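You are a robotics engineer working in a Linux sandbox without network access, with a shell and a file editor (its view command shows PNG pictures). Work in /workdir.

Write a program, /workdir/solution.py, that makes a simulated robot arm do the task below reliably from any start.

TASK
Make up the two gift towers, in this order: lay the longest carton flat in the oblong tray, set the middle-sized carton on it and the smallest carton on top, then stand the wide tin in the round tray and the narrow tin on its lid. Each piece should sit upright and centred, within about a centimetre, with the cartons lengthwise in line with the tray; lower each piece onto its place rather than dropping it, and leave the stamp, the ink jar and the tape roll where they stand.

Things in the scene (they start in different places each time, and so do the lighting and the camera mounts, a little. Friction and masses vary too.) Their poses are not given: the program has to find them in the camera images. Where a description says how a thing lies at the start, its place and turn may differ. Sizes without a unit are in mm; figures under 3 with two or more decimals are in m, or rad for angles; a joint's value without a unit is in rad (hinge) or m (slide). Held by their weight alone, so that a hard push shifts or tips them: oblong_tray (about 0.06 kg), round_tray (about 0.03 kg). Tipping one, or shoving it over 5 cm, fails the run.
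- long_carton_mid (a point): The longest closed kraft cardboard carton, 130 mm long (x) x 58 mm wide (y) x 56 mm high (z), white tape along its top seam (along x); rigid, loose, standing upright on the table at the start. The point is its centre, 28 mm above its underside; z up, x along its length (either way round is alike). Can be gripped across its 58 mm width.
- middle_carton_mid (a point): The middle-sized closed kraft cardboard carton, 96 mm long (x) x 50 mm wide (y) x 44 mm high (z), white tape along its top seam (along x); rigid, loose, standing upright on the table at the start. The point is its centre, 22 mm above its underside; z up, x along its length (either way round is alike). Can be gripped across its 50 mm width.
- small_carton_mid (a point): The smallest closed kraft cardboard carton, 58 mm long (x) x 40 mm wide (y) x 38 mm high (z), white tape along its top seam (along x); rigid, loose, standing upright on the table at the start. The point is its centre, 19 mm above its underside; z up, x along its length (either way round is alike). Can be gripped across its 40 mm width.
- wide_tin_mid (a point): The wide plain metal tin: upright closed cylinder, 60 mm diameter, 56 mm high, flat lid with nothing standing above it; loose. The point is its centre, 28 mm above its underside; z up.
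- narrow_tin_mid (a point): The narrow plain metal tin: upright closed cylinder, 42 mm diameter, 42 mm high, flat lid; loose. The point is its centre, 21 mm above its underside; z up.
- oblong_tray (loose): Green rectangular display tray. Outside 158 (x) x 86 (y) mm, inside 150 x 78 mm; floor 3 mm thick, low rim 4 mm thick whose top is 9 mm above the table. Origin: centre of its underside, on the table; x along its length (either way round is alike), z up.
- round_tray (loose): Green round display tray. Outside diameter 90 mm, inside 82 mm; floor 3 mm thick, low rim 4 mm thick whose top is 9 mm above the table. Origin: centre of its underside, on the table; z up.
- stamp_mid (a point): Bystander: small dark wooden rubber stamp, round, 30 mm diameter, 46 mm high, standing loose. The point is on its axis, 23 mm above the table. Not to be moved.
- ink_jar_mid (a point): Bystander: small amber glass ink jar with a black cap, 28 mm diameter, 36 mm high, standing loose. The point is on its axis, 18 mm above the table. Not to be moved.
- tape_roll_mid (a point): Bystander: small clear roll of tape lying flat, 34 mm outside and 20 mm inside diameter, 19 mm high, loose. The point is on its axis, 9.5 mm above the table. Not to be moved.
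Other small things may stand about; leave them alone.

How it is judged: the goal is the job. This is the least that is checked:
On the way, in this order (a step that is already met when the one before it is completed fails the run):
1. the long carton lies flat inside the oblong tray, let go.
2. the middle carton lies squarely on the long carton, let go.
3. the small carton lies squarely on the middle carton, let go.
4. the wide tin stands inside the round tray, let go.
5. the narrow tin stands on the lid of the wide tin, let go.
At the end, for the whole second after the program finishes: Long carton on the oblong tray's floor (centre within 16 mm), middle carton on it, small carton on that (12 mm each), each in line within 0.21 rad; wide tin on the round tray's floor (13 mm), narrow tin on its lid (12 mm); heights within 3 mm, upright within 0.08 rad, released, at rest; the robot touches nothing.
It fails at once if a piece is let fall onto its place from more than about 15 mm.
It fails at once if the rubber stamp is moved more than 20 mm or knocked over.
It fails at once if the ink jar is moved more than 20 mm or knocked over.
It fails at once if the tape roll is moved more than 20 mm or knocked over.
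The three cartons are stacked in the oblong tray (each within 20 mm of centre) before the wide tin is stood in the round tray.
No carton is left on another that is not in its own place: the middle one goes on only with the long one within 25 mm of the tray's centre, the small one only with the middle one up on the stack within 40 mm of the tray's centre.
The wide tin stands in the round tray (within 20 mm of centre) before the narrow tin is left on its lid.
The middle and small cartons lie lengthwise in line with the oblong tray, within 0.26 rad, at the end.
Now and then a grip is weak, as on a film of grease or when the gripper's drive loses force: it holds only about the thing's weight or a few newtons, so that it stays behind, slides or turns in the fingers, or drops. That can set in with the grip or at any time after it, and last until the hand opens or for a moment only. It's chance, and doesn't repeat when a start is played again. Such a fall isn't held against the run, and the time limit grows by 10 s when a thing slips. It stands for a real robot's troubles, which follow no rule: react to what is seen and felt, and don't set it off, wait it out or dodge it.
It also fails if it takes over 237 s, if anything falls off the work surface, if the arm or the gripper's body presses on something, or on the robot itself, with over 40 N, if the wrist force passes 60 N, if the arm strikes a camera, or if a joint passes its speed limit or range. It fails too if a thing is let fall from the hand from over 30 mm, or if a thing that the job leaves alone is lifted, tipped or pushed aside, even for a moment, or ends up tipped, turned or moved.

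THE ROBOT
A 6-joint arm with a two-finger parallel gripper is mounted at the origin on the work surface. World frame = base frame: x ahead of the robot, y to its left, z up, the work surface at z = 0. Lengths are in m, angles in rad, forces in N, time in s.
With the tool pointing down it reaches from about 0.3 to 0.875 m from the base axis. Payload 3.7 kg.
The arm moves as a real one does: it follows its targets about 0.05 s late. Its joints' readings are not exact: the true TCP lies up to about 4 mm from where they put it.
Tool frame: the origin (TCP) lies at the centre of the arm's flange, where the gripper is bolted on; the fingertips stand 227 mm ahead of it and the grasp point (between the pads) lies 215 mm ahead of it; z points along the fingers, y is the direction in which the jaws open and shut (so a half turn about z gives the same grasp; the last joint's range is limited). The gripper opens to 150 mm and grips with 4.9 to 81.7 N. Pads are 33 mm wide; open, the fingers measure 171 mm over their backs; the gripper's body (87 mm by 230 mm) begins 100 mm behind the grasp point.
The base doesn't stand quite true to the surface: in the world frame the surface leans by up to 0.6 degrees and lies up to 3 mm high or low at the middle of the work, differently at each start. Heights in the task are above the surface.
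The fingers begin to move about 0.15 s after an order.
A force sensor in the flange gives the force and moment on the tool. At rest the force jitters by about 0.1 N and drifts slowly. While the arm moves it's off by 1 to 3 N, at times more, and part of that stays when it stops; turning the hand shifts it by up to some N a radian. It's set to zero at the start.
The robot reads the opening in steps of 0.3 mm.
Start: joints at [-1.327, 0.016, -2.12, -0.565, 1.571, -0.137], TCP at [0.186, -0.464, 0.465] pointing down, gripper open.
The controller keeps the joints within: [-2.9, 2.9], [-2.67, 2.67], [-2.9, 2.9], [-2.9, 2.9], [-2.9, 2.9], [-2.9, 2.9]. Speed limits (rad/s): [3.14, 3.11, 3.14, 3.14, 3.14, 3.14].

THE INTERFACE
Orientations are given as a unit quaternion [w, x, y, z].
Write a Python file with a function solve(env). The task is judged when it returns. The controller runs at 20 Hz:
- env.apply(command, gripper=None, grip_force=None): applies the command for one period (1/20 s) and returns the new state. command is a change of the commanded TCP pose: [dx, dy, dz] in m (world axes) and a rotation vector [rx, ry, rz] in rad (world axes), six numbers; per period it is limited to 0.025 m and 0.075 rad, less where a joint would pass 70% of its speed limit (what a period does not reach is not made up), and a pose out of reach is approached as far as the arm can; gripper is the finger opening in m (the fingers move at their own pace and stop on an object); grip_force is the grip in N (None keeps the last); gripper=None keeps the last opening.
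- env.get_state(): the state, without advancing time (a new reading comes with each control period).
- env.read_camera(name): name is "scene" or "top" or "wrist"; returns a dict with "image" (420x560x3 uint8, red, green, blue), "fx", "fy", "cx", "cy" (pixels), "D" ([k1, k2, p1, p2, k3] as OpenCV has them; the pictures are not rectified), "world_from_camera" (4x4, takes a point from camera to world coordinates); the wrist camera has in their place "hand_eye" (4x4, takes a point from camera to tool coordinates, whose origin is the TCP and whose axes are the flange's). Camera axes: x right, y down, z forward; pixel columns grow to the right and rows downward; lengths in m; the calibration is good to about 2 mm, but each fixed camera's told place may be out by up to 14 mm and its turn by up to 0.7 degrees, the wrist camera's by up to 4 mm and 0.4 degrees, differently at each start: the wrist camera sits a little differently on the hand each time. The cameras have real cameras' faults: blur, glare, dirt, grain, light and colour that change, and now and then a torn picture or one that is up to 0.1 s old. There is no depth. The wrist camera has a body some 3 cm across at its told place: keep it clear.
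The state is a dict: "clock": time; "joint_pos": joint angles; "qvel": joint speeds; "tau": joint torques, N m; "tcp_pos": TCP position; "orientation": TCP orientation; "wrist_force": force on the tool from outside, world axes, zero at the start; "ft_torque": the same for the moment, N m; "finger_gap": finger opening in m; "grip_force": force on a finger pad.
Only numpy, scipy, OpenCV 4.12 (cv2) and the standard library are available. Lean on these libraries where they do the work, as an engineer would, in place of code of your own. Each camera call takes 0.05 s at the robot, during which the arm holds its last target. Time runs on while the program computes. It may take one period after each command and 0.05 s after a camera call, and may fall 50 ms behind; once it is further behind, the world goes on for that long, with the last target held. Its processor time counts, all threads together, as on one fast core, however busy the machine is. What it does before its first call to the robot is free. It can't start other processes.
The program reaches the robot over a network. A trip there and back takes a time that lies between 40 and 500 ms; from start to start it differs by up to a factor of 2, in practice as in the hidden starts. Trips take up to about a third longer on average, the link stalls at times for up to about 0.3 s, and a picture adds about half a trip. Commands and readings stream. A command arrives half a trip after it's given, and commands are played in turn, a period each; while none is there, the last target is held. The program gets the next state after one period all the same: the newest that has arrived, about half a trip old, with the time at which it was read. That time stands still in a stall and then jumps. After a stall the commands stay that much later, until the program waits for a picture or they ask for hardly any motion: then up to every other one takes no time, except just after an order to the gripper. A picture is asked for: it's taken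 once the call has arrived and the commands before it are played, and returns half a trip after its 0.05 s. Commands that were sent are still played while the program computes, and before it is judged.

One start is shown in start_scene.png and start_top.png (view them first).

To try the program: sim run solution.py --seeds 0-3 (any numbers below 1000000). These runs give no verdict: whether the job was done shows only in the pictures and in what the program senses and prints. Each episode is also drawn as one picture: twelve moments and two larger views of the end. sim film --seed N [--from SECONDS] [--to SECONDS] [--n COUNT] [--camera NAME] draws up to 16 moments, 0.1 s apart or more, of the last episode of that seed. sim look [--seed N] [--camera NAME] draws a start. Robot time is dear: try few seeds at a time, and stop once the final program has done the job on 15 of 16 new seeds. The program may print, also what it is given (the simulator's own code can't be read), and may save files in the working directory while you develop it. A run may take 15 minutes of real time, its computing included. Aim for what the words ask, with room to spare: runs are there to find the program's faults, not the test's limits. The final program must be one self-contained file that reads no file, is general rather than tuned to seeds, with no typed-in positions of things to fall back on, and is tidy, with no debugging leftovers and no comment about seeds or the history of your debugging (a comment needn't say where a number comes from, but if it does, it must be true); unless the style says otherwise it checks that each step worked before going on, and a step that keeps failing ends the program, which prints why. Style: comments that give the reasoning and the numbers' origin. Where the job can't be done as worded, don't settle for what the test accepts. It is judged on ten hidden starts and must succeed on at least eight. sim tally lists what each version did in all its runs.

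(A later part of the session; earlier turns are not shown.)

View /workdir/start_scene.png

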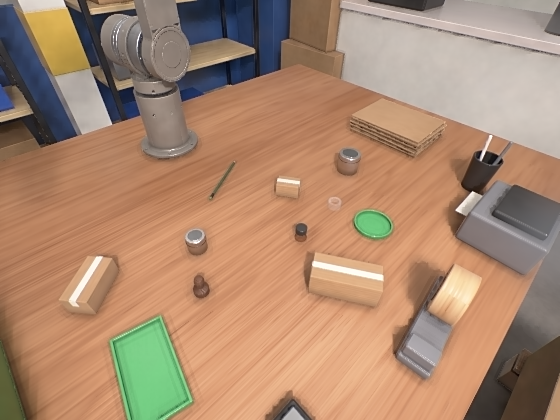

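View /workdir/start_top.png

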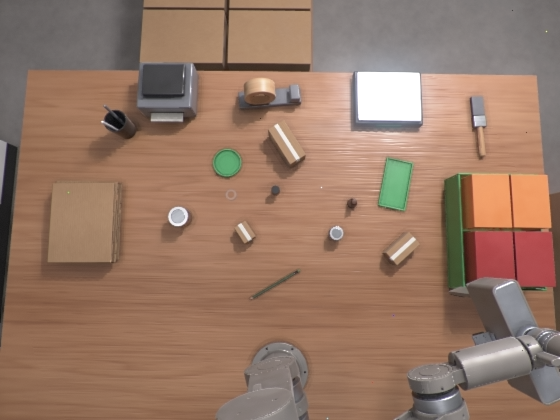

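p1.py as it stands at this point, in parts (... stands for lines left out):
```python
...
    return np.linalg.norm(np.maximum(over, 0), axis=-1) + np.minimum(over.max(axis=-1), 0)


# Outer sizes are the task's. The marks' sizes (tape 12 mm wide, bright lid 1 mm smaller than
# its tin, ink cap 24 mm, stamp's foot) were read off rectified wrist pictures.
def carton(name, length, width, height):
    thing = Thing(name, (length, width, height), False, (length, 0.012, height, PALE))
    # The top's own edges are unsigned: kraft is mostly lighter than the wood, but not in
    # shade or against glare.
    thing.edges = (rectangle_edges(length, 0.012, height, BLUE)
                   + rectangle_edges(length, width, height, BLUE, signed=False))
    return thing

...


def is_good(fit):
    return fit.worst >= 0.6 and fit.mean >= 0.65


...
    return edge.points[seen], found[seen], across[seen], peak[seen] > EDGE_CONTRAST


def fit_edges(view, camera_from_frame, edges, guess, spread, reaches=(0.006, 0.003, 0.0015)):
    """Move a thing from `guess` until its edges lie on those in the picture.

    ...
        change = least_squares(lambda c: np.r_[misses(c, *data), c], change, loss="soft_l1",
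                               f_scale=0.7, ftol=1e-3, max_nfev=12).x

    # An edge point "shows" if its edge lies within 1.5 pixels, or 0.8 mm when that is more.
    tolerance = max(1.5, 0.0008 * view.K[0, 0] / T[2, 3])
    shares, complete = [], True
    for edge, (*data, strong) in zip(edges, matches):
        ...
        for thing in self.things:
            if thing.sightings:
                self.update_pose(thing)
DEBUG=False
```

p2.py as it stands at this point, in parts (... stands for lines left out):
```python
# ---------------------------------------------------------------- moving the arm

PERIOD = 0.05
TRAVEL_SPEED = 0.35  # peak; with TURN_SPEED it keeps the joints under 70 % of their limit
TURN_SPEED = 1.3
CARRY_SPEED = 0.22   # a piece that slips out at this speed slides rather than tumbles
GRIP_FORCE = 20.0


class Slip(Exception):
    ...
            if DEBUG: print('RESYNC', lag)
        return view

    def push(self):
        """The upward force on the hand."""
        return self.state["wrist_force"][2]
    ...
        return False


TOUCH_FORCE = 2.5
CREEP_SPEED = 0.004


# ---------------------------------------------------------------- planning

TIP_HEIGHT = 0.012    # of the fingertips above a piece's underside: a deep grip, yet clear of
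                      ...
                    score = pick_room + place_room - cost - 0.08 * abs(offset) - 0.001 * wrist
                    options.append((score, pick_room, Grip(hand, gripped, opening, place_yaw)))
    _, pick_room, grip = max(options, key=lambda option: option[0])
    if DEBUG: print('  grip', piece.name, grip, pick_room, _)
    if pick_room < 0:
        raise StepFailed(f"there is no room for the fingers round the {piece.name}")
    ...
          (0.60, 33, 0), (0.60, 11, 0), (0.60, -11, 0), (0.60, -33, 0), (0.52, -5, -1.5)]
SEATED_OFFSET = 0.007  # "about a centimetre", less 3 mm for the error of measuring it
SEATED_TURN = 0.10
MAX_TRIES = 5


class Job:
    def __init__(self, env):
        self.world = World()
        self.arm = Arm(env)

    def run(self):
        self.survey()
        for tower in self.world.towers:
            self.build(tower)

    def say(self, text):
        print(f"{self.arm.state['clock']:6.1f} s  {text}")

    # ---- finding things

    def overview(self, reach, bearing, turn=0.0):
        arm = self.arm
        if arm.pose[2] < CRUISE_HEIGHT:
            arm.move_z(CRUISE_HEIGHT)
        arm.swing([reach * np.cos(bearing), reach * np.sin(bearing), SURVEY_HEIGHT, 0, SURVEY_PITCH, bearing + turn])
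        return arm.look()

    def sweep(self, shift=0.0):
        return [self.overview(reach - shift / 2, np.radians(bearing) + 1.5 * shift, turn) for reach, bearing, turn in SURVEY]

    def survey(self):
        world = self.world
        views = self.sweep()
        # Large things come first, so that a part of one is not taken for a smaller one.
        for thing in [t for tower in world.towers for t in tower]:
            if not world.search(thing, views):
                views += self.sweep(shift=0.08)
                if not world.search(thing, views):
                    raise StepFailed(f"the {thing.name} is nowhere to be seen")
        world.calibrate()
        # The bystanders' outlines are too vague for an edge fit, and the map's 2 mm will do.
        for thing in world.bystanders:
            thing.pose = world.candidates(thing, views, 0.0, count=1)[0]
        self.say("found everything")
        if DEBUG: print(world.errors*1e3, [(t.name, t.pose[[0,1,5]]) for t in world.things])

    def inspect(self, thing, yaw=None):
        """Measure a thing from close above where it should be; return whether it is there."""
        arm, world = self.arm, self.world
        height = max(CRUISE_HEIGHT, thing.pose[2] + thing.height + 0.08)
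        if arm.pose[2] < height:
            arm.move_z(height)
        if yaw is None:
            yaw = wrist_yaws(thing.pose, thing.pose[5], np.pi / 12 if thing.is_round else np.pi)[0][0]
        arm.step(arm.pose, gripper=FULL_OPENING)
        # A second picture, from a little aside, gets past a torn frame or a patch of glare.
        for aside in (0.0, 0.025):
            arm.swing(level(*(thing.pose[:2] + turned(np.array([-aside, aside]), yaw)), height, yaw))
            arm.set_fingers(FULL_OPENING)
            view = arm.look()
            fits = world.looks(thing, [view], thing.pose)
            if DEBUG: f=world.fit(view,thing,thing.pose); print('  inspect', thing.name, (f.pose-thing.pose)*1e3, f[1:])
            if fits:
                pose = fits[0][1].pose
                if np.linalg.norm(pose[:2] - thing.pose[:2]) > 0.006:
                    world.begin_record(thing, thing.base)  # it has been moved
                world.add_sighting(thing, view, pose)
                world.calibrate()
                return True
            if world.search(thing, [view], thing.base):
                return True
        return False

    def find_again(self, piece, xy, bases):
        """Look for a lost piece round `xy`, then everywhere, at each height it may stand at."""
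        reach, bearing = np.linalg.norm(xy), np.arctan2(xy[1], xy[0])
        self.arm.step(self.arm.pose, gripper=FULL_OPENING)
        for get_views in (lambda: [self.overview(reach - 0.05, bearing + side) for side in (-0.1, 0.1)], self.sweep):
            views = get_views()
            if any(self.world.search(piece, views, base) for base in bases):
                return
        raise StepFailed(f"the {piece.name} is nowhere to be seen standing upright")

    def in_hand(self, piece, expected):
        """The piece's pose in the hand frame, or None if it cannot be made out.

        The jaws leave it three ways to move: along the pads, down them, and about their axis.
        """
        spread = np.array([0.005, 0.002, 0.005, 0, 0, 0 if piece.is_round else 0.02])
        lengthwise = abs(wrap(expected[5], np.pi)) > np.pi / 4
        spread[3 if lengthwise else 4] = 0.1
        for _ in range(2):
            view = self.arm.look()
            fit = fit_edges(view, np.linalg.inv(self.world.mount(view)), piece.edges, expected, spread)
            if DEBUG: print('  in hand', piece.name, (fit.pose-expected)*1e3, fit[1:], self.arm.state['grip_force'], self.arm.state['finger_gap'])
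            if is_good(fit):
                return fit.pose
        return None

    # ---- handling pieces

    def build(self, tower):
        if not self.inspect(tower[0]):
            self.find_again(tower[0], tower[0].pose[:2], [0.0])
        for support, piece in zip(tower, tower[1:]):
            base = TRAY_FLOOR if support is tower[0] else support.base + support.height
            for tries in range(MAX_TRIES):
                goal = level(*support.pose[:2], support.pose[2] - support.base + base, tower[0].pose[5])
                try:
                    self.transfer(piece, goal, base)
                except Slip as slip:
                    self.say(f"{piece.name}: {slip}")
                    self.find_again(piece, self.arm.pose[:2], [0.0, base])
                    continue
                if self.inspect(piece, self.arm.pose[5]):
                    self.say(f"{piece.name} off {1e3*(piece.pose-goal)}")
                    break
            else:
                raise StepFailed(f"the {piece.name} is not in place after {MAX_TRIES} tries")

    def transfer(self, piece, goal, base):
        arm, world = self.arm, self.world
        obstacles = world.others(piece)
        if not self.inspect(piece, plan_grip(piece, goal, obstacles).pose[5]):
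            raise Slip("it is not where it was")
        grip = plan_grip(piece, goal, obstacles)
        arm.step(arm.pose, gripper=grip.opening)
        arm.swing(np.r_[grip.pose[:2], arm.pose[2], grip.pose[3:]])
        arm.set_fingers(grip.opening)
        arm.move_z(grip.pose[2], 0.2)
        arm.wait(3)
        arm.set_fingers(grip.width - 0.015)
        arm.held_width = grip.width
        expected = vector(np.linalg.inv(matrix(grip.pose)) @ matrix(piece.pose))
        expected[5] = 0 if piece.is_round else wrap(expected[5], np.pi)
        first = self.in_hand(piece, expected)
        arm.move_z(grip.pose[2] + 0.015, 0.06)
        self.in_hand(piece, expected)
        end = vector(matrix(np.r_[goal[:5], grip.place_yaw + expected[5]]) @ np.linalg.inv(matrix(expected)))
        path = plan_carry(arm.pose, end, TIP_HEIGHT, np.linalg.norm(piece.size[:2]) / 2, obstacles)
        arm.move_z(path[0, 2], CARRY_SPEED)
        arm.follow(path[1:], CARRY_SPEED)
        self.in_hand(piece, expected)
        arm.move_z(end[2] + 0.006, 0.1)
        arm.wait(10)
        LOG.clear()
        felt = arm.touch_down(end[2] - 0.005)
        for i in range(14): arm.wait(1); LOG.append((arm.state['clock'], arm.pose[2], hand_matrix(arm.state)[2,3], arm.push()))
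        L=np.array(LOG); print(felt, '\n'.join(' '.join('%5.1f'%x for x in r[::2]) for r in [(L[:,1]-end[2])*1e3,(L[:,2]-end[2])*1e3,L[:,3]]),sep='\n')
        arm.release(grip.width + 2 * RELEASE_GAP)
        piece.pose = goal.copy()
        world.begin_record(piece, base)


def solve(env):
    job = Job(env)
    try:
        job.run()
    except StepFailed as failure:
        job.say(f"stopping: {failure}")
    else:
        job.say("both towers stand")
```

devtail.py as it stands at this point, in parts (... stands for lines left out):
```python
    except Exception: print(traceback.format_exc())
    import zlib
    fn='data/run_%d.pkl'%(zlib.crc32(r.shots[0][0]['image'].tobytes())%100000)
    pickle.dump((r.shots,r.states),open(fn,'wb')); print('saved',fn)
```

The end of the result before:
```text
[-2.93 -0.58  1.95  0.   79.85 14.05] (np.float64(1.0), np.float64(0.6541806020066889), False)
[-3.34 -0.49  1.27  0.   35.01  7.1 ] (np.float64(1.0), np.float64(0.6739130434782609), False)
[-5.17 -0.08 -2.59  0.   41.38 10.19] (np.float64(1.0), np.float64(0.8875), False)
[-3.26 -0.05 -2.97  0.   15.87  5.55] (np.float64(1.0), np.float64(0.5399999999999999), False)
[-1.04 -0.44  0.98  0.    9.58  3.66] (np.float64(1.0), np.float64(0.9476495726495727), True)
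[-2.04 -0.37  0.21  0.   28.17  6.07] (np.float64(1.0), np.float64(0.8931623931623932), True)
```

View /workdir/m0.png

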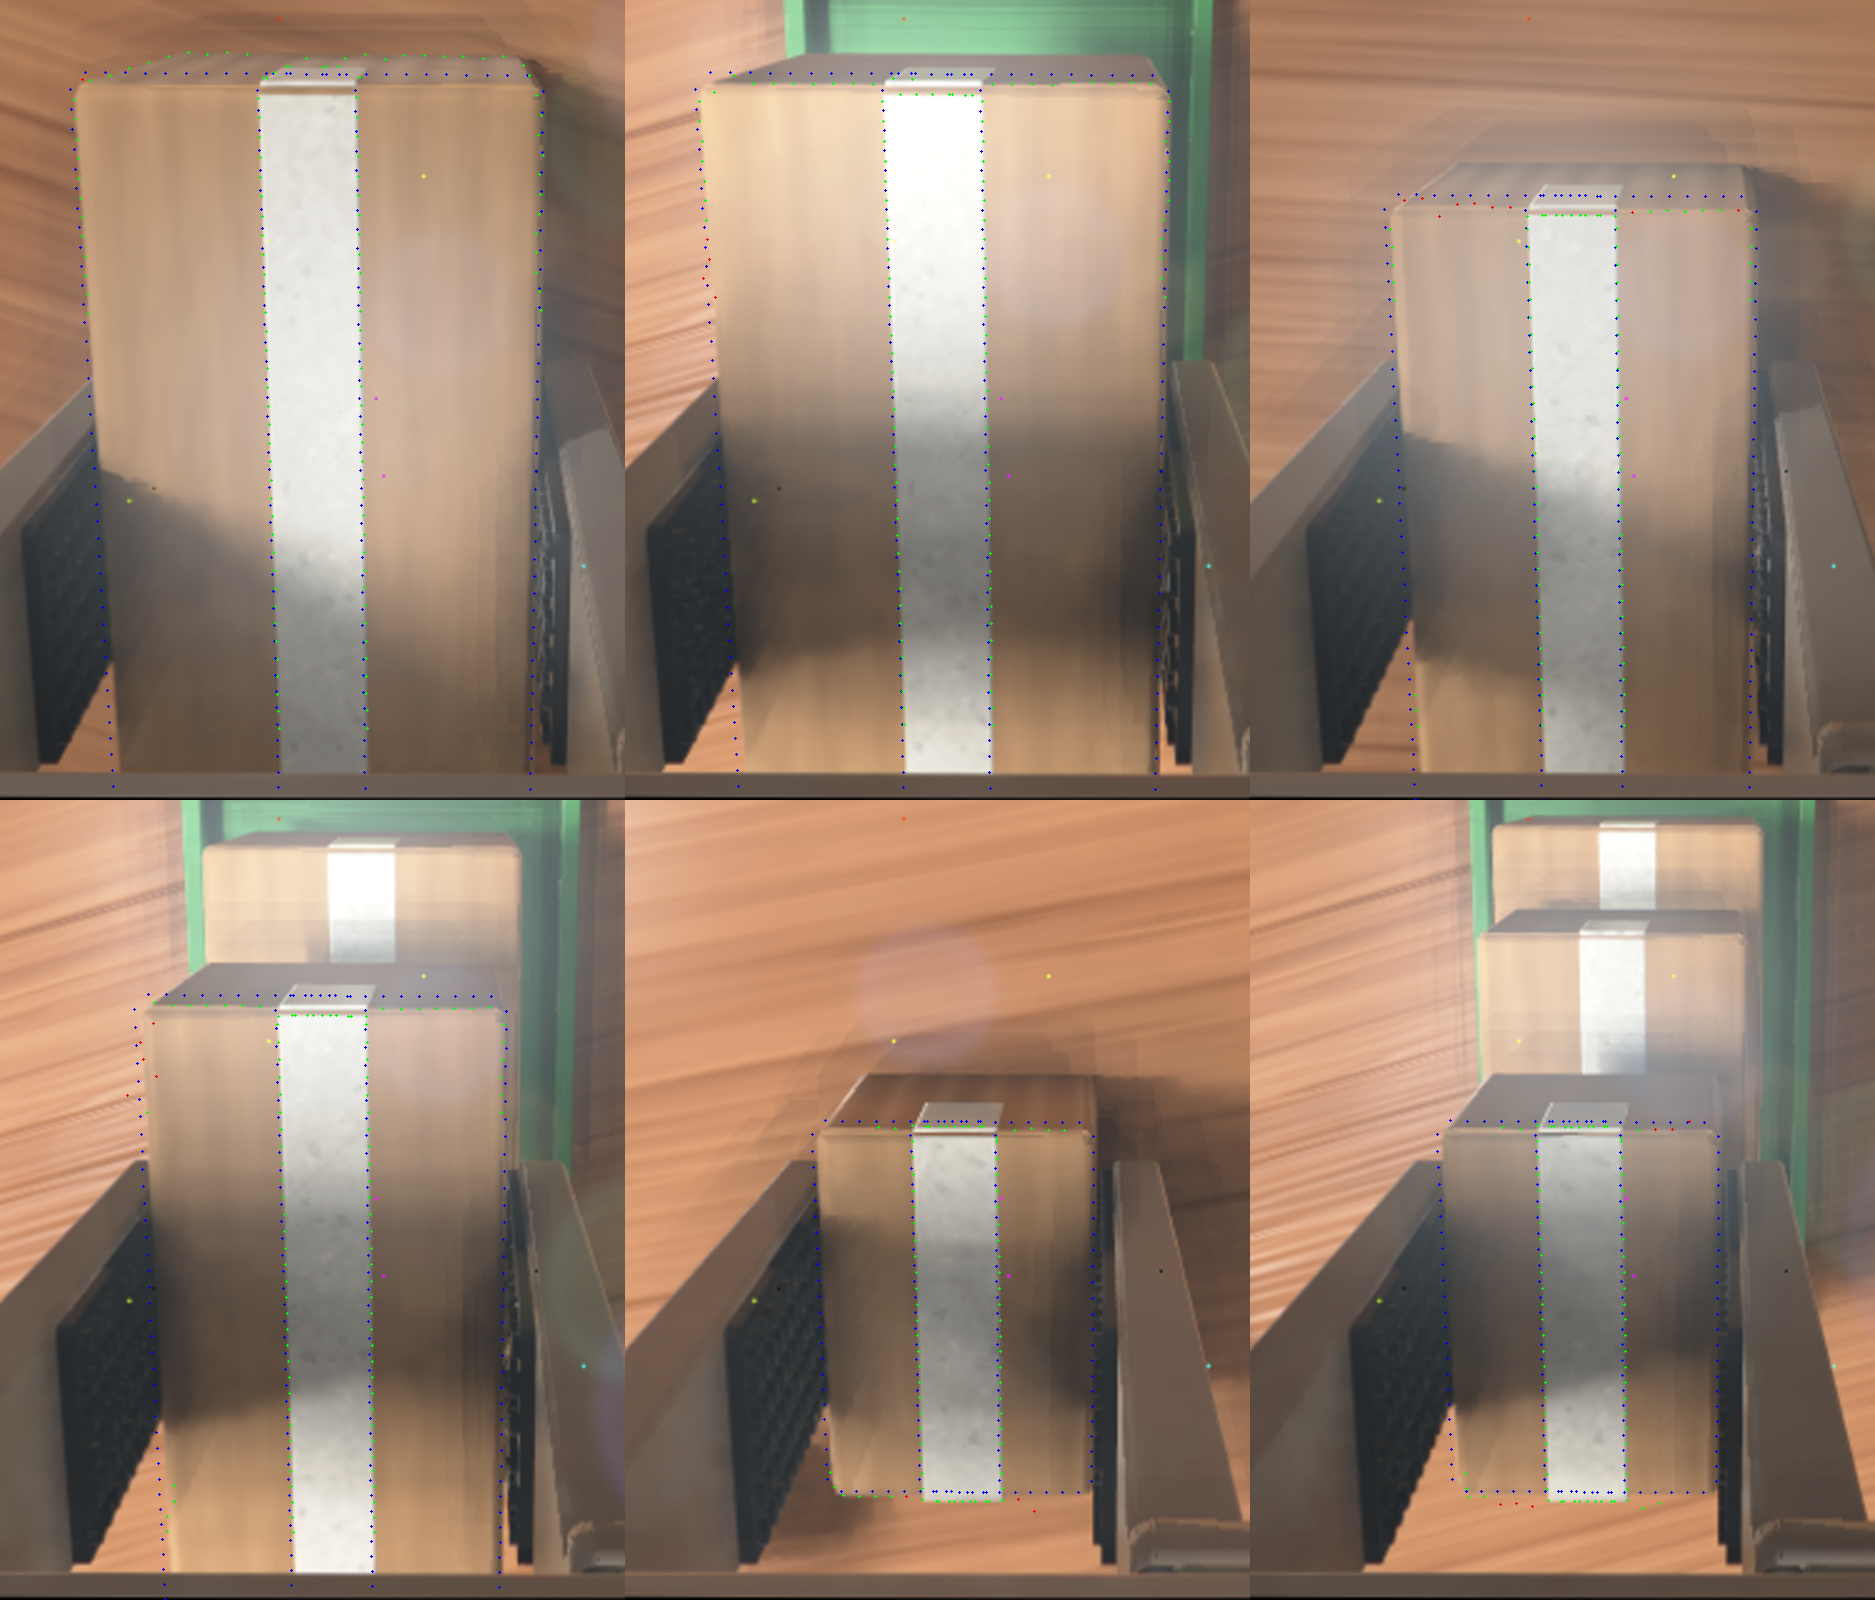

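```bash
cd /workdir; python3 - <<'E'
def rep(a,b):
    global s
    assert a in s,a
    s=s.replace(a,b)
s=open('p1.py').read()
rep("rectangle_edges(length, width, height, BLUE, signed=False)","rectangle_edges(length - 0.001, width - 0.001, height, BLUE, signed=False)")
rep("    # shade or against glare.\n","    # shade or against glare. Being rounded, they show about half a mm inside the outline.\n")
rep("(tape 12 mm wide, bright lid 1 mm smaller than\n# its tin, ink cap 24 mm, stamp's foot)","(tape 12 mm wide, ink cap 25 mm, stamp's\n# foot 28 mm)")
rep("reaches=(0.006, 0.003, 0.0015)","reaches=(0.006, 0.003, 0.002)")
rep("or 0.8 mm when","or 1.2 mm when"); rep("0.0008 * view.K","0.0012 * view.K")
rep("fit.worst >= 0.6 and fit.mean >= 0.65","fit.worst >= 0.5 and fit.mean >= 0.62")
rep("DEBUG=False\n","DEBUG=False\n")
open('p1.py','w').write(s)

s=open('p2.py').read()
rep("TRAVEL_SPEED = 0.35 ","TRAVEL_SPEED = 0.42 "); rep("TURN_SPEED = 1.3","TURN_SPEED = 1.4")
rep('''GRIP_FORCE = 20.0
''','''GRIP_FORCE = 20.0    # ample for these pieces, yet one pushed too hard slides before the wrist's limit
TOUCH_FORCE = 3.0    # while creeping freely the reading wanders by up to about 1.5 N
CREEP_SPEED = 0.006  # contact is about 4.5 N/mm stiff, so even a 0.7 s delay adds under 20 N
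''')
rep('''

TOUCH_FORCE = 2.5
CREEP_SPEED = 0.004
''','')
a=s.index("    def push(self)"); b=s.index("# ---------------------------------------------------------------- planning")
s=s[:a]+'''    def catch_up(self):
        """Wait until the readings show the hand at its commanded place, or for 1.5 s."""
        for _ in range(30):
            self.wait(1)
            if np.linalg.norm(hand_matrix(self.state)[:3, 3] - self.pose[:3]) < 0.0015:
                break

    def touch_down(self, z, early=0.006, late=0.006):
        """Lower the held piece until it is felt to rest, which should be with the tips at `z`.

        The hand creeps from `early` above that to at most `late` below. Returns whether contact
        was felt; a piece in a weak grip just slides up the pads instead.
        """
        self.move_z(min(z + early, self.pose[2]), 0.1)
        self.catch_up()
        # Moves shift the force sensor's zero, so it is taken afresh here.
        readings = []
        for _ in range(5):
            self.wait(1)
            readings.append(self.state["wrist_force"][2])
        zero = np.median(readings[2:])
        patience = 14  # periods at the bottom: a slow round trip, for the last readings to arrive
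        while patience:
            if self.state["wrist_force"][2] - zero > TOUCH_FORCE:
                if DEBUG: print('  touch at', (hand_matrix(self.state)[2,3]-z)*1e3, (self.pose[2]-z)*1e3)
                return True
            clock, pose = self.state["clock"], self.pose.copy()
            if pose[2] > z - late:
                pose[2] -= CREEP_SPEED * PERIOD
            else:
                patience -= 1
            self.step(pose)
            for _ in range(20):  # don't go on blind while the link stalls
                if self.state["clock"] > clock:
                    break
                self.wait(1)
        return False


'''+s[b:]
a=s.index("class Job:")
s=s[:a]+'''class Job:
    def __init__(self, env):
        self.world = World()
        self.arm = Arm(env)

    def run(self):
        self.survey()
        for tower in self.world.towers:
            self.build(tower)

    def say(self, text):
        print(f"{self.arm.state['clock']:5.1f} s  {text}")

    # ---- finding things

    def rise(self, height=CRUISE_HEIGHT):
        """Go straight up, and only there open wide, to get the fingers out of the picture."""
        arm = self.arm
        if arm.pose[2] < height - 0.001:
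            arm.move_z(height)
        arm.step(arm.pose, gripper=FULL_OPENING)

    def overview(self, reach, bearing, turn=0.0):
        self.rise()
        self.arm.swing([reach * np.cos(bearing), reach * np.sin(bearing), SURVEY_HEIGHT,
                        0, SURVEY_PITCH, bearing + turn])
        return self.arm.look()

    def sweep(self, inward=0.0, leftward=0.0):
        return [self.overview(reach - inward, np.radians(bearing + leftward), turn)
                for reach, bearing, turn in SURVEY]

    def survey(self):
        world = self.world
        views = self.sweep()
        # Large things come first, so that a part of one is not taken for a smaller one.
        for thing in [t for tower in world.towers for t in tower]:
            if not world.search(thing, views):
                # Glare or a finger may have hidden it; a shifted sweep sees it differently.
                views += self.sweep(inward=0.04, leftward=8)
                if not world.search(thing, views):
                    raise StepFailed(f"the {thing.name} is nowhere to be seen")
        world.calibrate()
        # The bystanders' outlines are too vague for an edge fit, and the map's 2 mm will do.
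        for thing in world.bystanders:
            thing.pose = world.candidates(thing, views, 0.0, count=1)[0]
        self.say("found everything")
        if DEBUG: print(world.errors*1e3, [(t.name, t.pose[[0,1,5]]) for t in world.things]); KEEP.append(copy.deepcopy([t.pose for t in world.things])); KEEP.append(world.errors)

    def inspect(self, thing, yaw=None):
        """Measure a thing from close above where it should be; return whether it is there."""
        arm, world = self.arm, self.world
        if yaw is None:
            yaw = wrist_yaws(thing.pose, thing.pose[5], np.pi / 12 if thing.is_round else np.pi)[0][0]
        # The second standpoint gets past a torn frame or a patch of glare. One tin's lid on
        # another shows only at a slant, where it stands out against the tray.
        standpoints = [(0, 0), (-0.025, 0.025)]
        if thing.is_round and thing.base > TRAY_FLOOR:
            standpoints = [(0.01, -0.08), (0.03, 0.03), (0.04, -0.04)]
        height = max(CRUISE_HEIGHT, thing.pose[2] + thing.height + 0.08)
        self.rise(height)
        for standpoint in standpoints:
            arm.swing(level(*(thing.pose[:2] + turned(np.array(standpoint), yaw)), height, yaw))
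            view = arm.look()
            if DEBUG: f=world.fit(view,thing,thing.pose); print('  inspect', thing.name, (f.pose-thing.pose)*1e3, np.array(f[1:]))
            for _, fit in world.looks(thing, [view], thing.pose):
                if np.linalg.norm(fit.pose[:2] - thing.pose[:2]) > 0.006:
                    world.begin_record(thing, thing.base)  # it has been moved
                world.add_sighting(thing, view, fit.pose)
                world.calibrate()
                return True
            if world.search(thing, [view], thing.base):
                return True
        return False

    def find_again(self, thing, xy, bases):
        """Look for a lost thing round `xy`, then everywhere, at each height it may stand at."""
        reach, bearing = np.clip(np.linalg.norm(xy) - 0.04, 0.38, 0.62), np.arctan2(xy[1], xy[0])
        for take_views in (lambda: [self.overview(reach, bearing + side) for side in (-0.1, 0.1)], self.sweep):
            views = take_views()
            if any(self.world.search(thing, views, base) for base in bases):
                return
        raise StepFailed(f"the {thing.name} is nowhere to be seen standing upright")

    # ---- the piece in the hand

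    def gripped_pose(self, piece):
        """The pose in the hand frame of a piece just gripped, still standing where it stood."""
        view = self.arm.look()
        pose = vector(np.linalg.inv(view.hand) @ matrix(piece.pose))
        pose[1], pose[3:5] = 0, 0  # the jaws have centred and squared it
        pose[5] = 0 if piece.is_round else np.round(wrap(pose[5], np.pi) / (np.pi / 2)) * np.pi / 2
        # What the camera makes of that is the reference for spotting a slip.
        spread = np.array([0.002, 0.002, 0.001, 0, 0, 0 if piece.is_round else 0.02])
        fit = fit_edges(view, np.linalg.inv(self.world.mount(view)), piece.edges, pose, spread)
        if DEBUG: print('  gripped', piece.name, pose*1e3, (fit.pose-pose)*1e3, np.array(fit[1:]), self.arm.state['finger_gap'])
        return pose, fit.pose if is_good(fit) else pose

    def slippage(self, piece, reference):
        """How the piece has moved in the hand since `reference`; None if it can't be made out.

        The jaws leave it three ways to move: along the pads, down them, and about their axis.
        """
        tip_axis = 3 if abs(reference[5]) > np.pi / 4 else 4
        spread = np.array([0.004, 0.0001, 0.006, 0, 0, 0])
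        spread[tip_axis] = 0.1
        pivot = np.array([0, 0, 0.02])  # about the middle of the pads' contact
        for _ in range(2):  # a picture may be torn
            view = self.arm.look()
            camera_from_hand = np.linalg.inv(self.world.mount(view))
            fit = fit_edges(view, camera_from_hand, piece.edges, reference, spread)
            if DEBUG: print('  in hand', piece.name, (fit.pose-reference)*1e3, np.array(fit[1:]), self.arm.state['grip_force'], self.arm.state['finger_gap'])
            if is_good(fit) and is_steady(fit.pose - reference):
                return np.zeros(6)
            # It may have moved further than one fit reaches, so start from a range of slips.
            fits = [fit]
            for drop in (0.0, 0.012, 0.024):
                for tip in (-0.5, -0.25, 0.0, 0.25, 0.5):
                    moved = matrix([*(pivot - [0, 0, drop]), 0, tip, 0]) @ matrix([*-pivot, 0, 0, 0])
                    guess = vector(moved @ matrix(reference))
                    fits.append(fit_edges(view, camera_from_hand, piece.edges, guess, spread))
            fit = max(fits, key=lambda f: f.worst + f.mean)
            if DEBUG: print('  in hand best', (fit.pose-reference)*1e3, np.array(fit[1:]))
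            if is_good(fit):
                return fit.pose - reference
        return None

    # ---- building

    def build(self, tower):
        """Stack the pieces in order, going on only when the last one is seen to sit right."""
        tray = tower[0]
        if not self.inspect(tray):
            self.find_again(tray, tray.pose[:2], [0.0])
        tries = [0] * len(tower)
        tier = 1
        while tier < len(tower):
            piece, support = tower[tier], tower[tier - 1]
            base = TRAY_FLOOR if support is tray else support.base + support.height
            goal = level(*support.pose[:2], self.world.table(support.pose[:2]) + base, tray.pose[5])
            if is_seated(piece, goal):
                self.say(f"the {piece.name} sits {1000 * np.linalg.norm(piece.pose[:2] - goal[:2]):.1f} mm "
                         f"from the centre of the {support.name}")
                tier += 1
                continue
            tries[tier] += 1
            if tries[tier] > MAX_TRIES:
                raise StepFailed(f"the {piece.name} is still not in place after {MAX_TRIES} tries")
            try:
                self.transfer(piece, goal, base)
            except Slip as slip:
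                self.say(f"trouble with the {piece.name}: {slip}")
                self.find_again(piece, hand_matrix(self.arm.state)[:2, 3], [0.0, base])
                if piece.base > 0:
                    self.inspect(piece)
                elif support.distance(piece.pose[:2]) < 0.15:
                    # It came down close by and may have knocked its support askew.
                    if not self.inspect(support):
                        self.find_again(support, support.pose[:2], [0.0, support.base])
                    tier = max(1, tier - 1)

    def transfer(self, piece, goal, base):
        """Bring the piece from where it stands to `goal`, and measure where it ends up."""
        arm, world = self.arm, self.world
        obstacles = world.others(piece)
        # Looking with the hand turned as for the grip makes the mount's error the same in both.
        if not self.inspect(piece, plan_grip(piece, goal, obstacles).pose[5]):
            raise Slip("it is not where it was")
        grip = plan_grip(piece, goal, obstacles)
        held, reference = self.pick(piece, grip)

        place = matrix(np.r_[goal[:5], grip.place_yaw + held[5]])

        def placing_pose(held):
            pose = vector(place @ np.linalg.inv(matrix(held)))
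            pose[5] = grip.place_yaw + wrap(pose[5] - grip.place_yaw)
            return pose

        path = plan_carry(arm.pose, placing_pose(held), -held[2], np.linalg.norm(piece.size[:2]) / 2, obstacles)
        arm.move_z(path[0, 2], CARRY_SPEED)
        arm.follow(path[1:], CARRY_SPEED)

        change = self.slippage(piece, reference)
        if change is None or np.abs(change[3:]).max() > MAX_TIP:
            # There is no telling where it would come to rest, so it goes back to the table.
            arm.move_z(arm.pose[2] + 0.03, CARRY_SPEED)
            arm.follow(path[::-1] + [0, 0, 0.03, 0, 0, 0], CARRY_SPEED)
            self.put_back(grip, early=0.04)
            raise Slip("it turned in the fingers")
        end = placing_pose(held + change)
        if change.any():
            self.say(f"the {piece.name} has shifted in the fingers; allowing for it")
            arm.follow(end + [0, 0, max(arm.pose[2] - end[2], 0.010), 0, 0, 0], CARRY_SPEED)
        if not arm.touch_down(end[2]):
            self.say(f"the {piece.name} is down to its place, though no contact was felt")
        arm.release(grip.width + 2 * RELEASE_GAP)

        piece.pose = goal.copy()
        world.begin_record(piece, base)
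        if not self.inspect(piece, grip.place_yaw):
            raise Slip("it is not where it was put")

    def pick(self, piece, grip):
        """Grip the piece and lift it a little. Returns what `gripped_pose` gave."""
        arm = self.arm
        arm.step(arm.pose, gripper=grip.opening)
        arm.swing(np.r_[grip.pose[:2], arm.pose[2], grip.pose[3:]])
        arm.set_fingers(grip.opening)
        arm.move_z(grip.pose[2], 0.2)
        # Closing only 15 mm past the piece keeps the fingers from snapping shut if it is lost.
        arm.set_fingers(grip.width - 0.015)
        held, reference = self.gripped_pose(piece)
        if abs(arm.state["finger_gap"] - grip.width) > 0.004:
            arm.release(grip.opening)
            raise Slip("the fingers did not close on it squarely")
        arm.held_width = grip.width

        # A grip that fails to bear the weight shows now, while the piece has no way to fall.
        arm.move_z(grip.pose[2] + 0.012, 0.06)
        change = self.slippage(piece, reference)
        if change is None or not is_steady(change) or arm.state["grip_force"] < GRIP_FORCE / 2:
            self.put_back(grip)
            raise Slip("the grip did not hold")
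        return held, reference

    def put_back(self, grip, early=0.012):
        self.arm.touch_down(grip.pose[2], early, late=0.002)
        self.arm.release(grip.opening)


def is_steady(change):
    """Whether a change of pose in the hand is within what the fit scatters by."""
    return abs(change[0]) < 0.004 and abs(change[2]) < 0.004 and np.abs(change[3:]).max() < 0.08


def is_seated(piece, goal):
    miss = piece.pose - goal
    return (np.linalg.norm(miss[:2]) < SEATED_OFFSET and abs(miss[2]) < 0.002
            and (piece.is_round or abs(wrap(miss[5], np.pi)) < SEATED_TURN))


def solve(env):
    job = Job(env)
    try:
        job.run()
    except StepFailed as failure:
        job.say(f"stopping: {failure}")
    else:
        job.say("both towers stand")
'''
rep("MAX_TRIES = 5\n","MAX_TIP = 0.6          # of a piece in the fingers, that tilting the hand may still make up for\nMAX_TRIES = 5\n")
rep("    if DEBUG: print('  grip', piece.name, grip, pick_room, _)","    if DEBUG: print('  grip', piece.name, (grip.pose-piece.pose)[[0,1,5]], grip.opening, round(pick_room,4), round(_,4))")
open('p2.py','w').write(s)
s=open('devtail.py').read()
rep("LOG=[]","KEEP=[]; import copy")
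rep("pickle.dump((r.shots,r.states),open(fn,'wb'))","pickle.dump((r.shots,r.states),open(fn,'wb')); pickle.dump(KEEP,open(fn+'k','wb'))")
open('devtail.py','w').write(s)
E
cat p1.py p2.py devtail.py > dev.py; sim run dev.py --seeds 0-1
```

```text
seed 0: ran (134.92 s, 5.11 s of it while the program computed)
  peaks (forces smoothed over 0.04 s; joint_speed as a share of its limit): {'wrist_N': 15.92, 'joint_speed': 0.44}
  printed:
        oblong tray [0.595 0.145 2.793] ['1.00 1.00 11']
        long carton [ 0.439 -0.539  0.   ] []
        long carton [ 0.475 -0.145  0.611] ['1.00 1.00 10', '1.00 0.89 11']
        middle carton [0.411 0.239 1.833] ['0.97 0.95 13', '1.00 1.00 18']
        small carton [ 0.339 -0.247  1.309] ['1.00 0.97 17']
        round tray [ 0.689 -0.123  0.   ] ['1.00 1.00 8', '1.00 1.00 5', '1.00 1.00 12']
        wide tin [0.579 0.017 0.   ] ['1.00 1.00 8', '1.00 1.00 6', '0.94 0.99 3', '1.00 1.00 7', '1.00 1.00 7']
        narrow tin [ 0.713 -0.023  0.   ] ['1.00 1.00 -0', '1.00 1.00 3']
     18.4 s  found everything
    [-0.01  -1.756  1.313  2.747  2.804 -1.108  4.921 -3.339 -0.106] [('oblong tray', array([ 0.597,  0.145, -0.336])), ('long carton', array([ 0.475, -0.148,  0.58 ])), ('middle carton', array([ 0.413,  0.24 , -1.323])), ('small carton', array([ 0.34 , -0.251,  1.318])), ('round tray', array([ 0.69 , -0.124,  0.001])), ('wide tin', array([0.58 , 0.014, 0.001])), ('narrow tin', array([ 0.715, -0.025,  0.001])), ('ink jar', array([ 0.51 , -0.034,  0.   ])), ('stamp', array([0.48 , 0.304, 0.   ])), ('tape roll', array([ 0.53 , -0.216,  0.   ]))]
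      inspect oblong tray [-0.234 -0.628  2.758  0.     0.    -0.548] [1. 1. 1.]
      grip long carton [ 0.  0. -0.] 0.076 0.008 0.0145
      inspect long carton [ 0.747 -0.574  0.547  0.     0.    -0.484] [1.   0.96 1.  ]
      grip long carton [0. 0. 0.] 0.076 0.008 0.0145
      gripped long carton [ -0.243   0.    -12.373   0.      0.     -0.   ] [ 0.717 -1.352 -0.126  0.     0.     3.94 ] [1.    0.895 0.   ] 0.057949999999999995
      in hand long carton [-0.392 -0.021  0.239  0.     3.191  0.   ] [1.    0.824 0.   ] 19.997136890888214 0.057949999999999995
      in hand long carton [-3.483 -0.272  2.251  0.    25.607  0.   ] [1.    0.977 0.   ] 19.996633529663086 0.057949999999999995
      touch at 2.294871352935931 -0.6000000000000345
      inspect long carton [ 2.174 -0.847  3.708  0.     0.     3.081] [1.    0.909 1.   ]
     44.7 s  the long carton sits 1.4 mm from the centre of the oblong tray
      grip middle carton [0.    0.    3.142] 0.068 0.008 0.0141
      inspect middle carton [ 0.563  4.329  9.673  0.     0.    -1.012] [0.974 0.922 1.   ]
      grip middle carton [0.    0.    3.142] 0.068 0.008 0.0141
      gripped middle carton [ -0.307   0.    -12.399   0.      0.     -0.   ] [ 4.615 -0.95   0.871  0.     0.     2.987] [0.912 0.912 0.   ] 0.050019999999999995
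      in hand middle carton [ 0.139 -0.016  0.268  0.    -1.347  0.   ] [0.912 0.928 0.   ] 19.97504621744156 0.050019999999999995
      in hand middle carton [-3.96  -0.035  0.099  0.    17.986  0.   ] [0.656 0.661 0.   ] 19.9727064371109 0.050019999999999995
      touch at 1.2546752738644418 -1.1999999999998678
      inspect middle carton [ 0.203 -0.012  0.712  0.     0.     1.432] [1.    0.836 1.   ]
     63.2 s  the middle carton sits 0.2 mm from the centre of the long carton
      grip small carton [ 0.     0.    -3.142] 0.057999999999999996 0.008 0.0142
      inspect small carton [-0.111  0.053  3.3    0.     0.    -0.58 ] [1.    0.958 1.   ]
      grip small carton [ 0.     0.    -3.142] 0.057999999999999996 0.008 0.0142
      gripped small carton [ -0.199   0.    -12.489   0.      0.     -0.   ] [ 0.496 -1.279 -0.224  0.     0.     8.156] [1.    0.986 1.   ] 0.039955
      in hand small carton [ 0.223 -0.003  0.032  0.    -9.136  0.   ] [1.    0.958 1.   ] 19.997514188289642 0.039955
      in hand small carton [-0.805 -0.088  1.4    0.    74.549  0.   ] [1.    0.722 1.   ] 19.997116327285767 0.039955
      touch at 4.755599319083329 1.2000000000000761
      inspect small carton [ 2.492 -1.488 14.144  0.     0.     7.963] [0.957 0.853 1.   ]
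     82.1 s  the small carton sits 1.1 mm from the centre of the middle carton
      inspect round tray [-0.876 -0.544 -2.276  0.     0.     0.   ] [1. 1. 1.]
      grip wide tin [0.    0.    0.785] 0.078 0.008 0.0152
      inspect wide tin [-0.361 -0.774 -3.667  0.     0.     0.   ] [0.889 0.972 1.   ]
      grip wide tin [0.    0.    0.785] 0.078 0.008 0.0152
      gripped wide tin [ -0.192   0.    -12.293   0.      0.      0.   ] [-1.932 -0.328 -4.006  0.     0.     0.   ] [1. 1. 1.] 0.05978
      in hand wide tin [ 0.426  0.001 -0.024  0.    -7.095  0.   ] [1. 1. 1.] 20.000038146972656 0.05978
      in hand wide tin [  0.937   0.038   0.935   0.    -11.897   0.   ] [1. 1. 1.] 19.999838769435883 0.05978
      touch at 0.24230909507474627 -2.700000000000046
      inspect wide tin [ 1.556 -0.874 -1.502  0.     0.     0.   ] [0.889 0.931 1.   ]
    101.2 s  the wide tin sits 2.1 mm from the centre of the round tray
      grip narrow tin [0. 0. 0.] 0.06 0.008 0.0159
      inspect narrow tin [-2.063 -0.407 -5.632  0.     0.     0.   ] [1. 1. 1.]
      grip narrow tin [0. 0. 0.] 0.06 0.008 0.0159
      gripped narrow tin [ -0.221   0.    -12.317   0.      0.      0.   ] [-2.041  0.409 -3.416  0.     0.     0.   ] [0.4  0.85 1.  ] 0.041479999999999996
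      in hand narrow tin [ -9.346  -0.775   2.906   0.    297.209   0.   ] [1. 1. 1.] 19.997799396514893 0.041479999999999996
      in hand best [ -9.346  -0.775   2.906   0.    297.209   0.   ] [1. 1. 1.]
      touch at -0.1023936940819023 -2.1000000000000707
    112.1 s  trouble with the narrow tin: the grip did not hold
        narrow tin [ 0.715 -0.025  0.   ] ['0.92 0.98 -1', '0.77 0.94 1']
      inspect wide tin [-0.255  0.615 -0.935  0.     0.     0.   ] [0.944 0.986 1.   ]
    118.2 s  the wide tin sits 1.9 mm from the centre of the round tray
      grip narrow tin [ 0.  0. -0.] 0.06 0.008 0.0159
      inspect narrow tin [-1.922  0.312 -5.379  0.     0.     0.   ] [0.923 0.981 1.   ]
      grip narrow tin [0. 0. 0.] 0.06 0.008 0.0159
      gripped narrow tin [ -0.219   0.    -12.322   0.      0.      0.   ] [-2.207  0.335 -3.634  0.     0.     0.   ] [0.6 0.9 1. ] 0.041479999999999996
      in hand narrow tin [-1.262 -0.016 -1.908  0.     8.283  0.   ] [1. 1. 1.] 19.9978306889534 0.041479999999999996
      in hand narrow tin [-1.333 -0.013 -1.847  0.     9.638  0.   ] [0.857 0.964 1.   ] 19.997591972351074 0.041479999999999996
      touch at -0.7349662499321341 -3.89999999999982
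      inspect narrow tin [ 1.103  1.055 -3.419  0.     0.     0.   ] [0.769 0.923 1.   ]
    133.4 s  the narrow tin sits 1.8 mm from the centre of the wide tin
    133.4 s  both towers stand
    saved data/run_88850.pkl
seed 1: ran (124.16 s, 6.35 s of it while the program computed)
  peaks (forces smoothed over 0.04 s; joint_speed as a share of its limit): {'wrist_N': 26.92, 'joint_speed': 0.47}
  printed:
        oblong tray [ 0.519 -0.321  0.349] ['1.00 1.00 7', '1.00 1.00 10', '1.00 1.00 6']
        long carton [ 0.491 -0.171  2.705] ['1.00 1.00 8', '1.00 1.00 8']
        middle carton [0.527 0.081 2.531] ['1.00 0.98 12', '1.00 0.99 8', '1.00 0.99 6']
        small carton [ 0.515 -0.007  2.705] ['1.00 1.00 12', '1.00 1.00 12', '1.00 1.00 9', '1.00 1.00 10']
        round tray [0.575 0.233 0.   ] ['1.00 1.00 4', '1.00 1.00 7', '1.00 1.00 3', '1.00 1.00 3']
        wide tin [0.705 0.007 0.   ] ['1.00 1.00 3', '0.89 0.96 2']
        narrow tin [0.483 0.349 0.   ] ['0.85 0.96 1', '0.85 0.96 2', '1.00 1.00 3']
     17.6 s  found everything
    [ 2.637 -0.918  0.784  2.171  1.584 -1.129  2.075 -1.58  -1.889] [('oblong tray', array([ 0.519, -0.325,  0.317])), ('long carton', array([ 0.491, -0.175, -0.446])), ('middle carton', array([ 0.528,  0.078, -0.605])), ('small carton', array([ 0.517, -0.011, -0.444])), ('round tray', array([0.578, 0.229, 0.001])), ('wide tin', array([0.707, 0.003, 0.001])), ('narrow tin', array([0.486, 0.347, 0.001])), ('ink jar', array([ 0.64 , -0.094,  0.   ])), ('stamp', array([ 0.584, -0.058,  0.   ])), ('tape roll', array([0.474, 0.17 , 0.   ]))]
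      inspect oblong tray [ 0.37  -0.757  1.265  0.     0.    -1.242] [1. 1. 1.]
      grip long carton [ 0.  0. -0.] 0.076 0.008 0.015
      inspect long carton [-0.099 -0.284  1.434  0.     0.    -0.26 ] [1.    0.858 1.   ]
      grip long carton [ 0.  0. -0.] 0.076 0.008 0.015
      gripped long carton [ -0.065   0.    -12.161   0.      0.      0.   ] [-0.977  0.142  0.477  0.     0.    -1.082] [1.    0.966 0.   ] 0.057949999999999995
      in hand long carton [ 0.217  0.023 -0.21   0.    -3.774  0.   ] [1.    0.966 0.   ] 19.981540739536285 0.057949999999999995
      in hand long carton [  2.528   0.285  -1.545   0.    -11.004   0.   ] [1.    0.669 0.   ] 19.982287287712097 0.057949999999999995
      touch at 0.1539081881860964 -2.1000000000000427
      inspect long carton [ 1.657 -0.459  1.491  0.     0.     1.754] [1. 1. 1.]
     41.0 s  the long carton sits 1.4 mm from the centre of the oblong tray
      grip middle carton [0. 0. 0.] 0.068 0.008 0.0144
      inspect middle carton [ 0.486  0.035  0.497  0.     0.    -1.571] [1.    0.967 1.   ]
      grip middle carton [0. 0. 0.] 0.068 0.008 0.0144
      gripped middle carton [ -0.215   0.    -12.211   0.      0.     -0.   ] [-0.864 -0.223  0.872  0.     0.    -1.996] [1.    0.987 0.   ] 0.050019999999999995
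      in hand middle carton [ 0.151  0.009 -0.258  0.    -4.038  0.   ] [1.    0.987 0.   ] 19.983864426612854 0.050019999999999995
      in hand middle carton [  1.3     0.223  -0.731   0.    -13.167   0.   ] [1.   0.75 0.  ] 19.98342454433441 0.050019999999999995
      touch at -0.2843766642862816 -2.3999999999998467
      inspect middle carton [ 1.45  -0.626  1.164  0.     0.     0.601] [1.    0.763 1.   ]
     59.1 s  the middle carton sits 1.2 mm from the centre of the long carton
      grip small carton [ 0.  0. -0.] 0.057999999999999996 0.008 0.0147
      inspect small carton [ 0.262 -0.176  2.192  0.     0.    -2.848] [1.   0.95 1.  ]
      grip small carton [ 0.  0. -0.] 0.057999999999999996 0.008 0.0147
      gripped small carton [ -0.123   0.    -12.2     0.      0.      0.   ] [ 0.232 -0.326  1.166  0.     0.     2.737] [1.    0.924 1.   ] 0.039955
      in hand small carton [ 0.143  0.009 -8.65   0.    -6.692  0.   ] [1.    0.944 1.   ] 20.00025451183319 0.039955
      in hand best [ 0.065 -0.014 -8.816 -1.495 -6.703  0.382] [1.    0.966 1.   ]
      touch at 8.991386572516197 6.2999999999999705
     68.9 s  trouble with the small carton: the grip did not hold
        small carton [ 0.52  -0.012  2.705] ['1.00 1.00 8', '1.00 1.00 7']
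      grip small carton [ 0.  0. -0.] 0.057999999999999996 0.008 0.0147
      inspect small carton [0.399 0.184 2.312 0.    0.    0.381] [1.    0.978 1.   ]
      grip small carton [ 0.  0. -0.] 0.057999999999999996 0.008 0.0147
      gripped small carton [ -0.216   0.    -12.286   0.      0.      0.   ] [ 0.234 -0.357  1.054  0.     0.     2.513] [1.    0.924 1.   ] 0.039955
      in hand small carton [-0.31   0.    -0.014  0.     7.879  0.   ] [1.  0.9 1. ] 19.99030441045761 0.039955
      in hand small carton [-0.39  -0.066  1.211  0.    67.63   0.   ] [1.    0.689 1.   ] 19.989778697490692 0.039955
      touch at 0.10351093067600958 -2.3999999999998467
      inspect small carton [ 4.862 -0.947 20.813  0.     0.    16.856] [0.565 0.625 1.   ]
        small carton [ 0.521 -0.329  0.349] []
        small carton [ 0.561 -0.317  0.175] []
        small carton [ 0.543 -0.355  0.349] []
        small carton [ 0.579 -0.343  0.262] []
        small carton [ 0.495 -0.341  0.611] []
      inspect small carton [ 1.46  -0.708  1.649  0.     0.    -0.803] [1.   0.87 1.  ]
     90.2 s  the small carton sits 1.4 mm from the centre of the middle carton
      inspect round tray [-0.09  -0.107 -1.281  0.     0.     0.   ] [1. 1. 1.]
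      grip wide tin [ 0.  0. -0.] 0.078 0.008 0.0159
      inspect wide tin [-0.516  0.228 -3.117  0.     0.     0.   ] [0.944 0.972 1.   ]
      grip wide tin [ 0.  0. -0.] 0.078 0.008 0.0159
      gripped wide tin [ -0.163   0.    -12.198   0.      0.      0.   ] [-1.616  0.194 -3.046  0.     0.     0.   ] [0.923 0.974 0.   ] 0.05978
      in hand wide tin [-0.406  0.01  -0.481  0.     3.883  0.   ] [0.923 0.974 0.   ] 19.998709559440613 0.05978
      in hand wide tin [-0.413  0.038 -0.459  0.     5.099  0.   ] [0.846 0.949 0.   ] 19.998672902584076 0.05978
      touch at 0.4972568129087765 -1.8000000000000393
      inspect wide tin [ 1.211  0.451 -0.991  0.     0.     0.   ] [0.833 0.917 1.   ]
    108.5 s  the wide tin sits 1.5 mm from the centre of the round tray
      grip narrow tin [0.    0.    0.524] 0.06 0.008 0.0158
      inspect narrow tin [-1.498 -0.06  -4.349  0.     0.     0.   ] [1. 1. 1.]
      grip narrow tin [0.    0.    0.524] 0.06 0.008 0.0158
      gripped narrow tin [ -0.157   0.    -12.22    0.      0.      0.   ] [ 7.223 -2.259 12.82   0.     0.     0.   ] [0.875 0.969 1.   ] 0.041479999999999996
      in hand narrow tin [-2.062  0.026 -1.27   0.    37.835  0.   ] [0.875 0.969 1.   ] 19.99906361103058 0.041479999999999996
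      in hand narrow tin [   7.156    0.108    2.917    0.    -218.377    0.   ] [0.75  0.833 0.   ] 19.999237060546875 0.041479999999999996
      in hand best [  3.345   0.012   4.524   0.    -31.373   0.   ] [0.75  0.917 0.   ]
    117.8 s  the narrow tin has shifted in the fingers; allowing for it
      touch at 3.9647285149260885 1.2000000000000899
      inspect narrow tin [-3.675  1.774 -6.649  0.     0.     0.   ] [0.923 0.962 1.   ]
    122.6 s  the narrow tin sits 1.2 mm from the centre of the wide tin
    122.6 s  both towers stand
    saved data/run_75674.pkl
seed 0 drawn, picture: /workdir/pics/film_12_0.png
seed 1 drawn, picture: /workdir/pics/film_12_1.png
2 run
```

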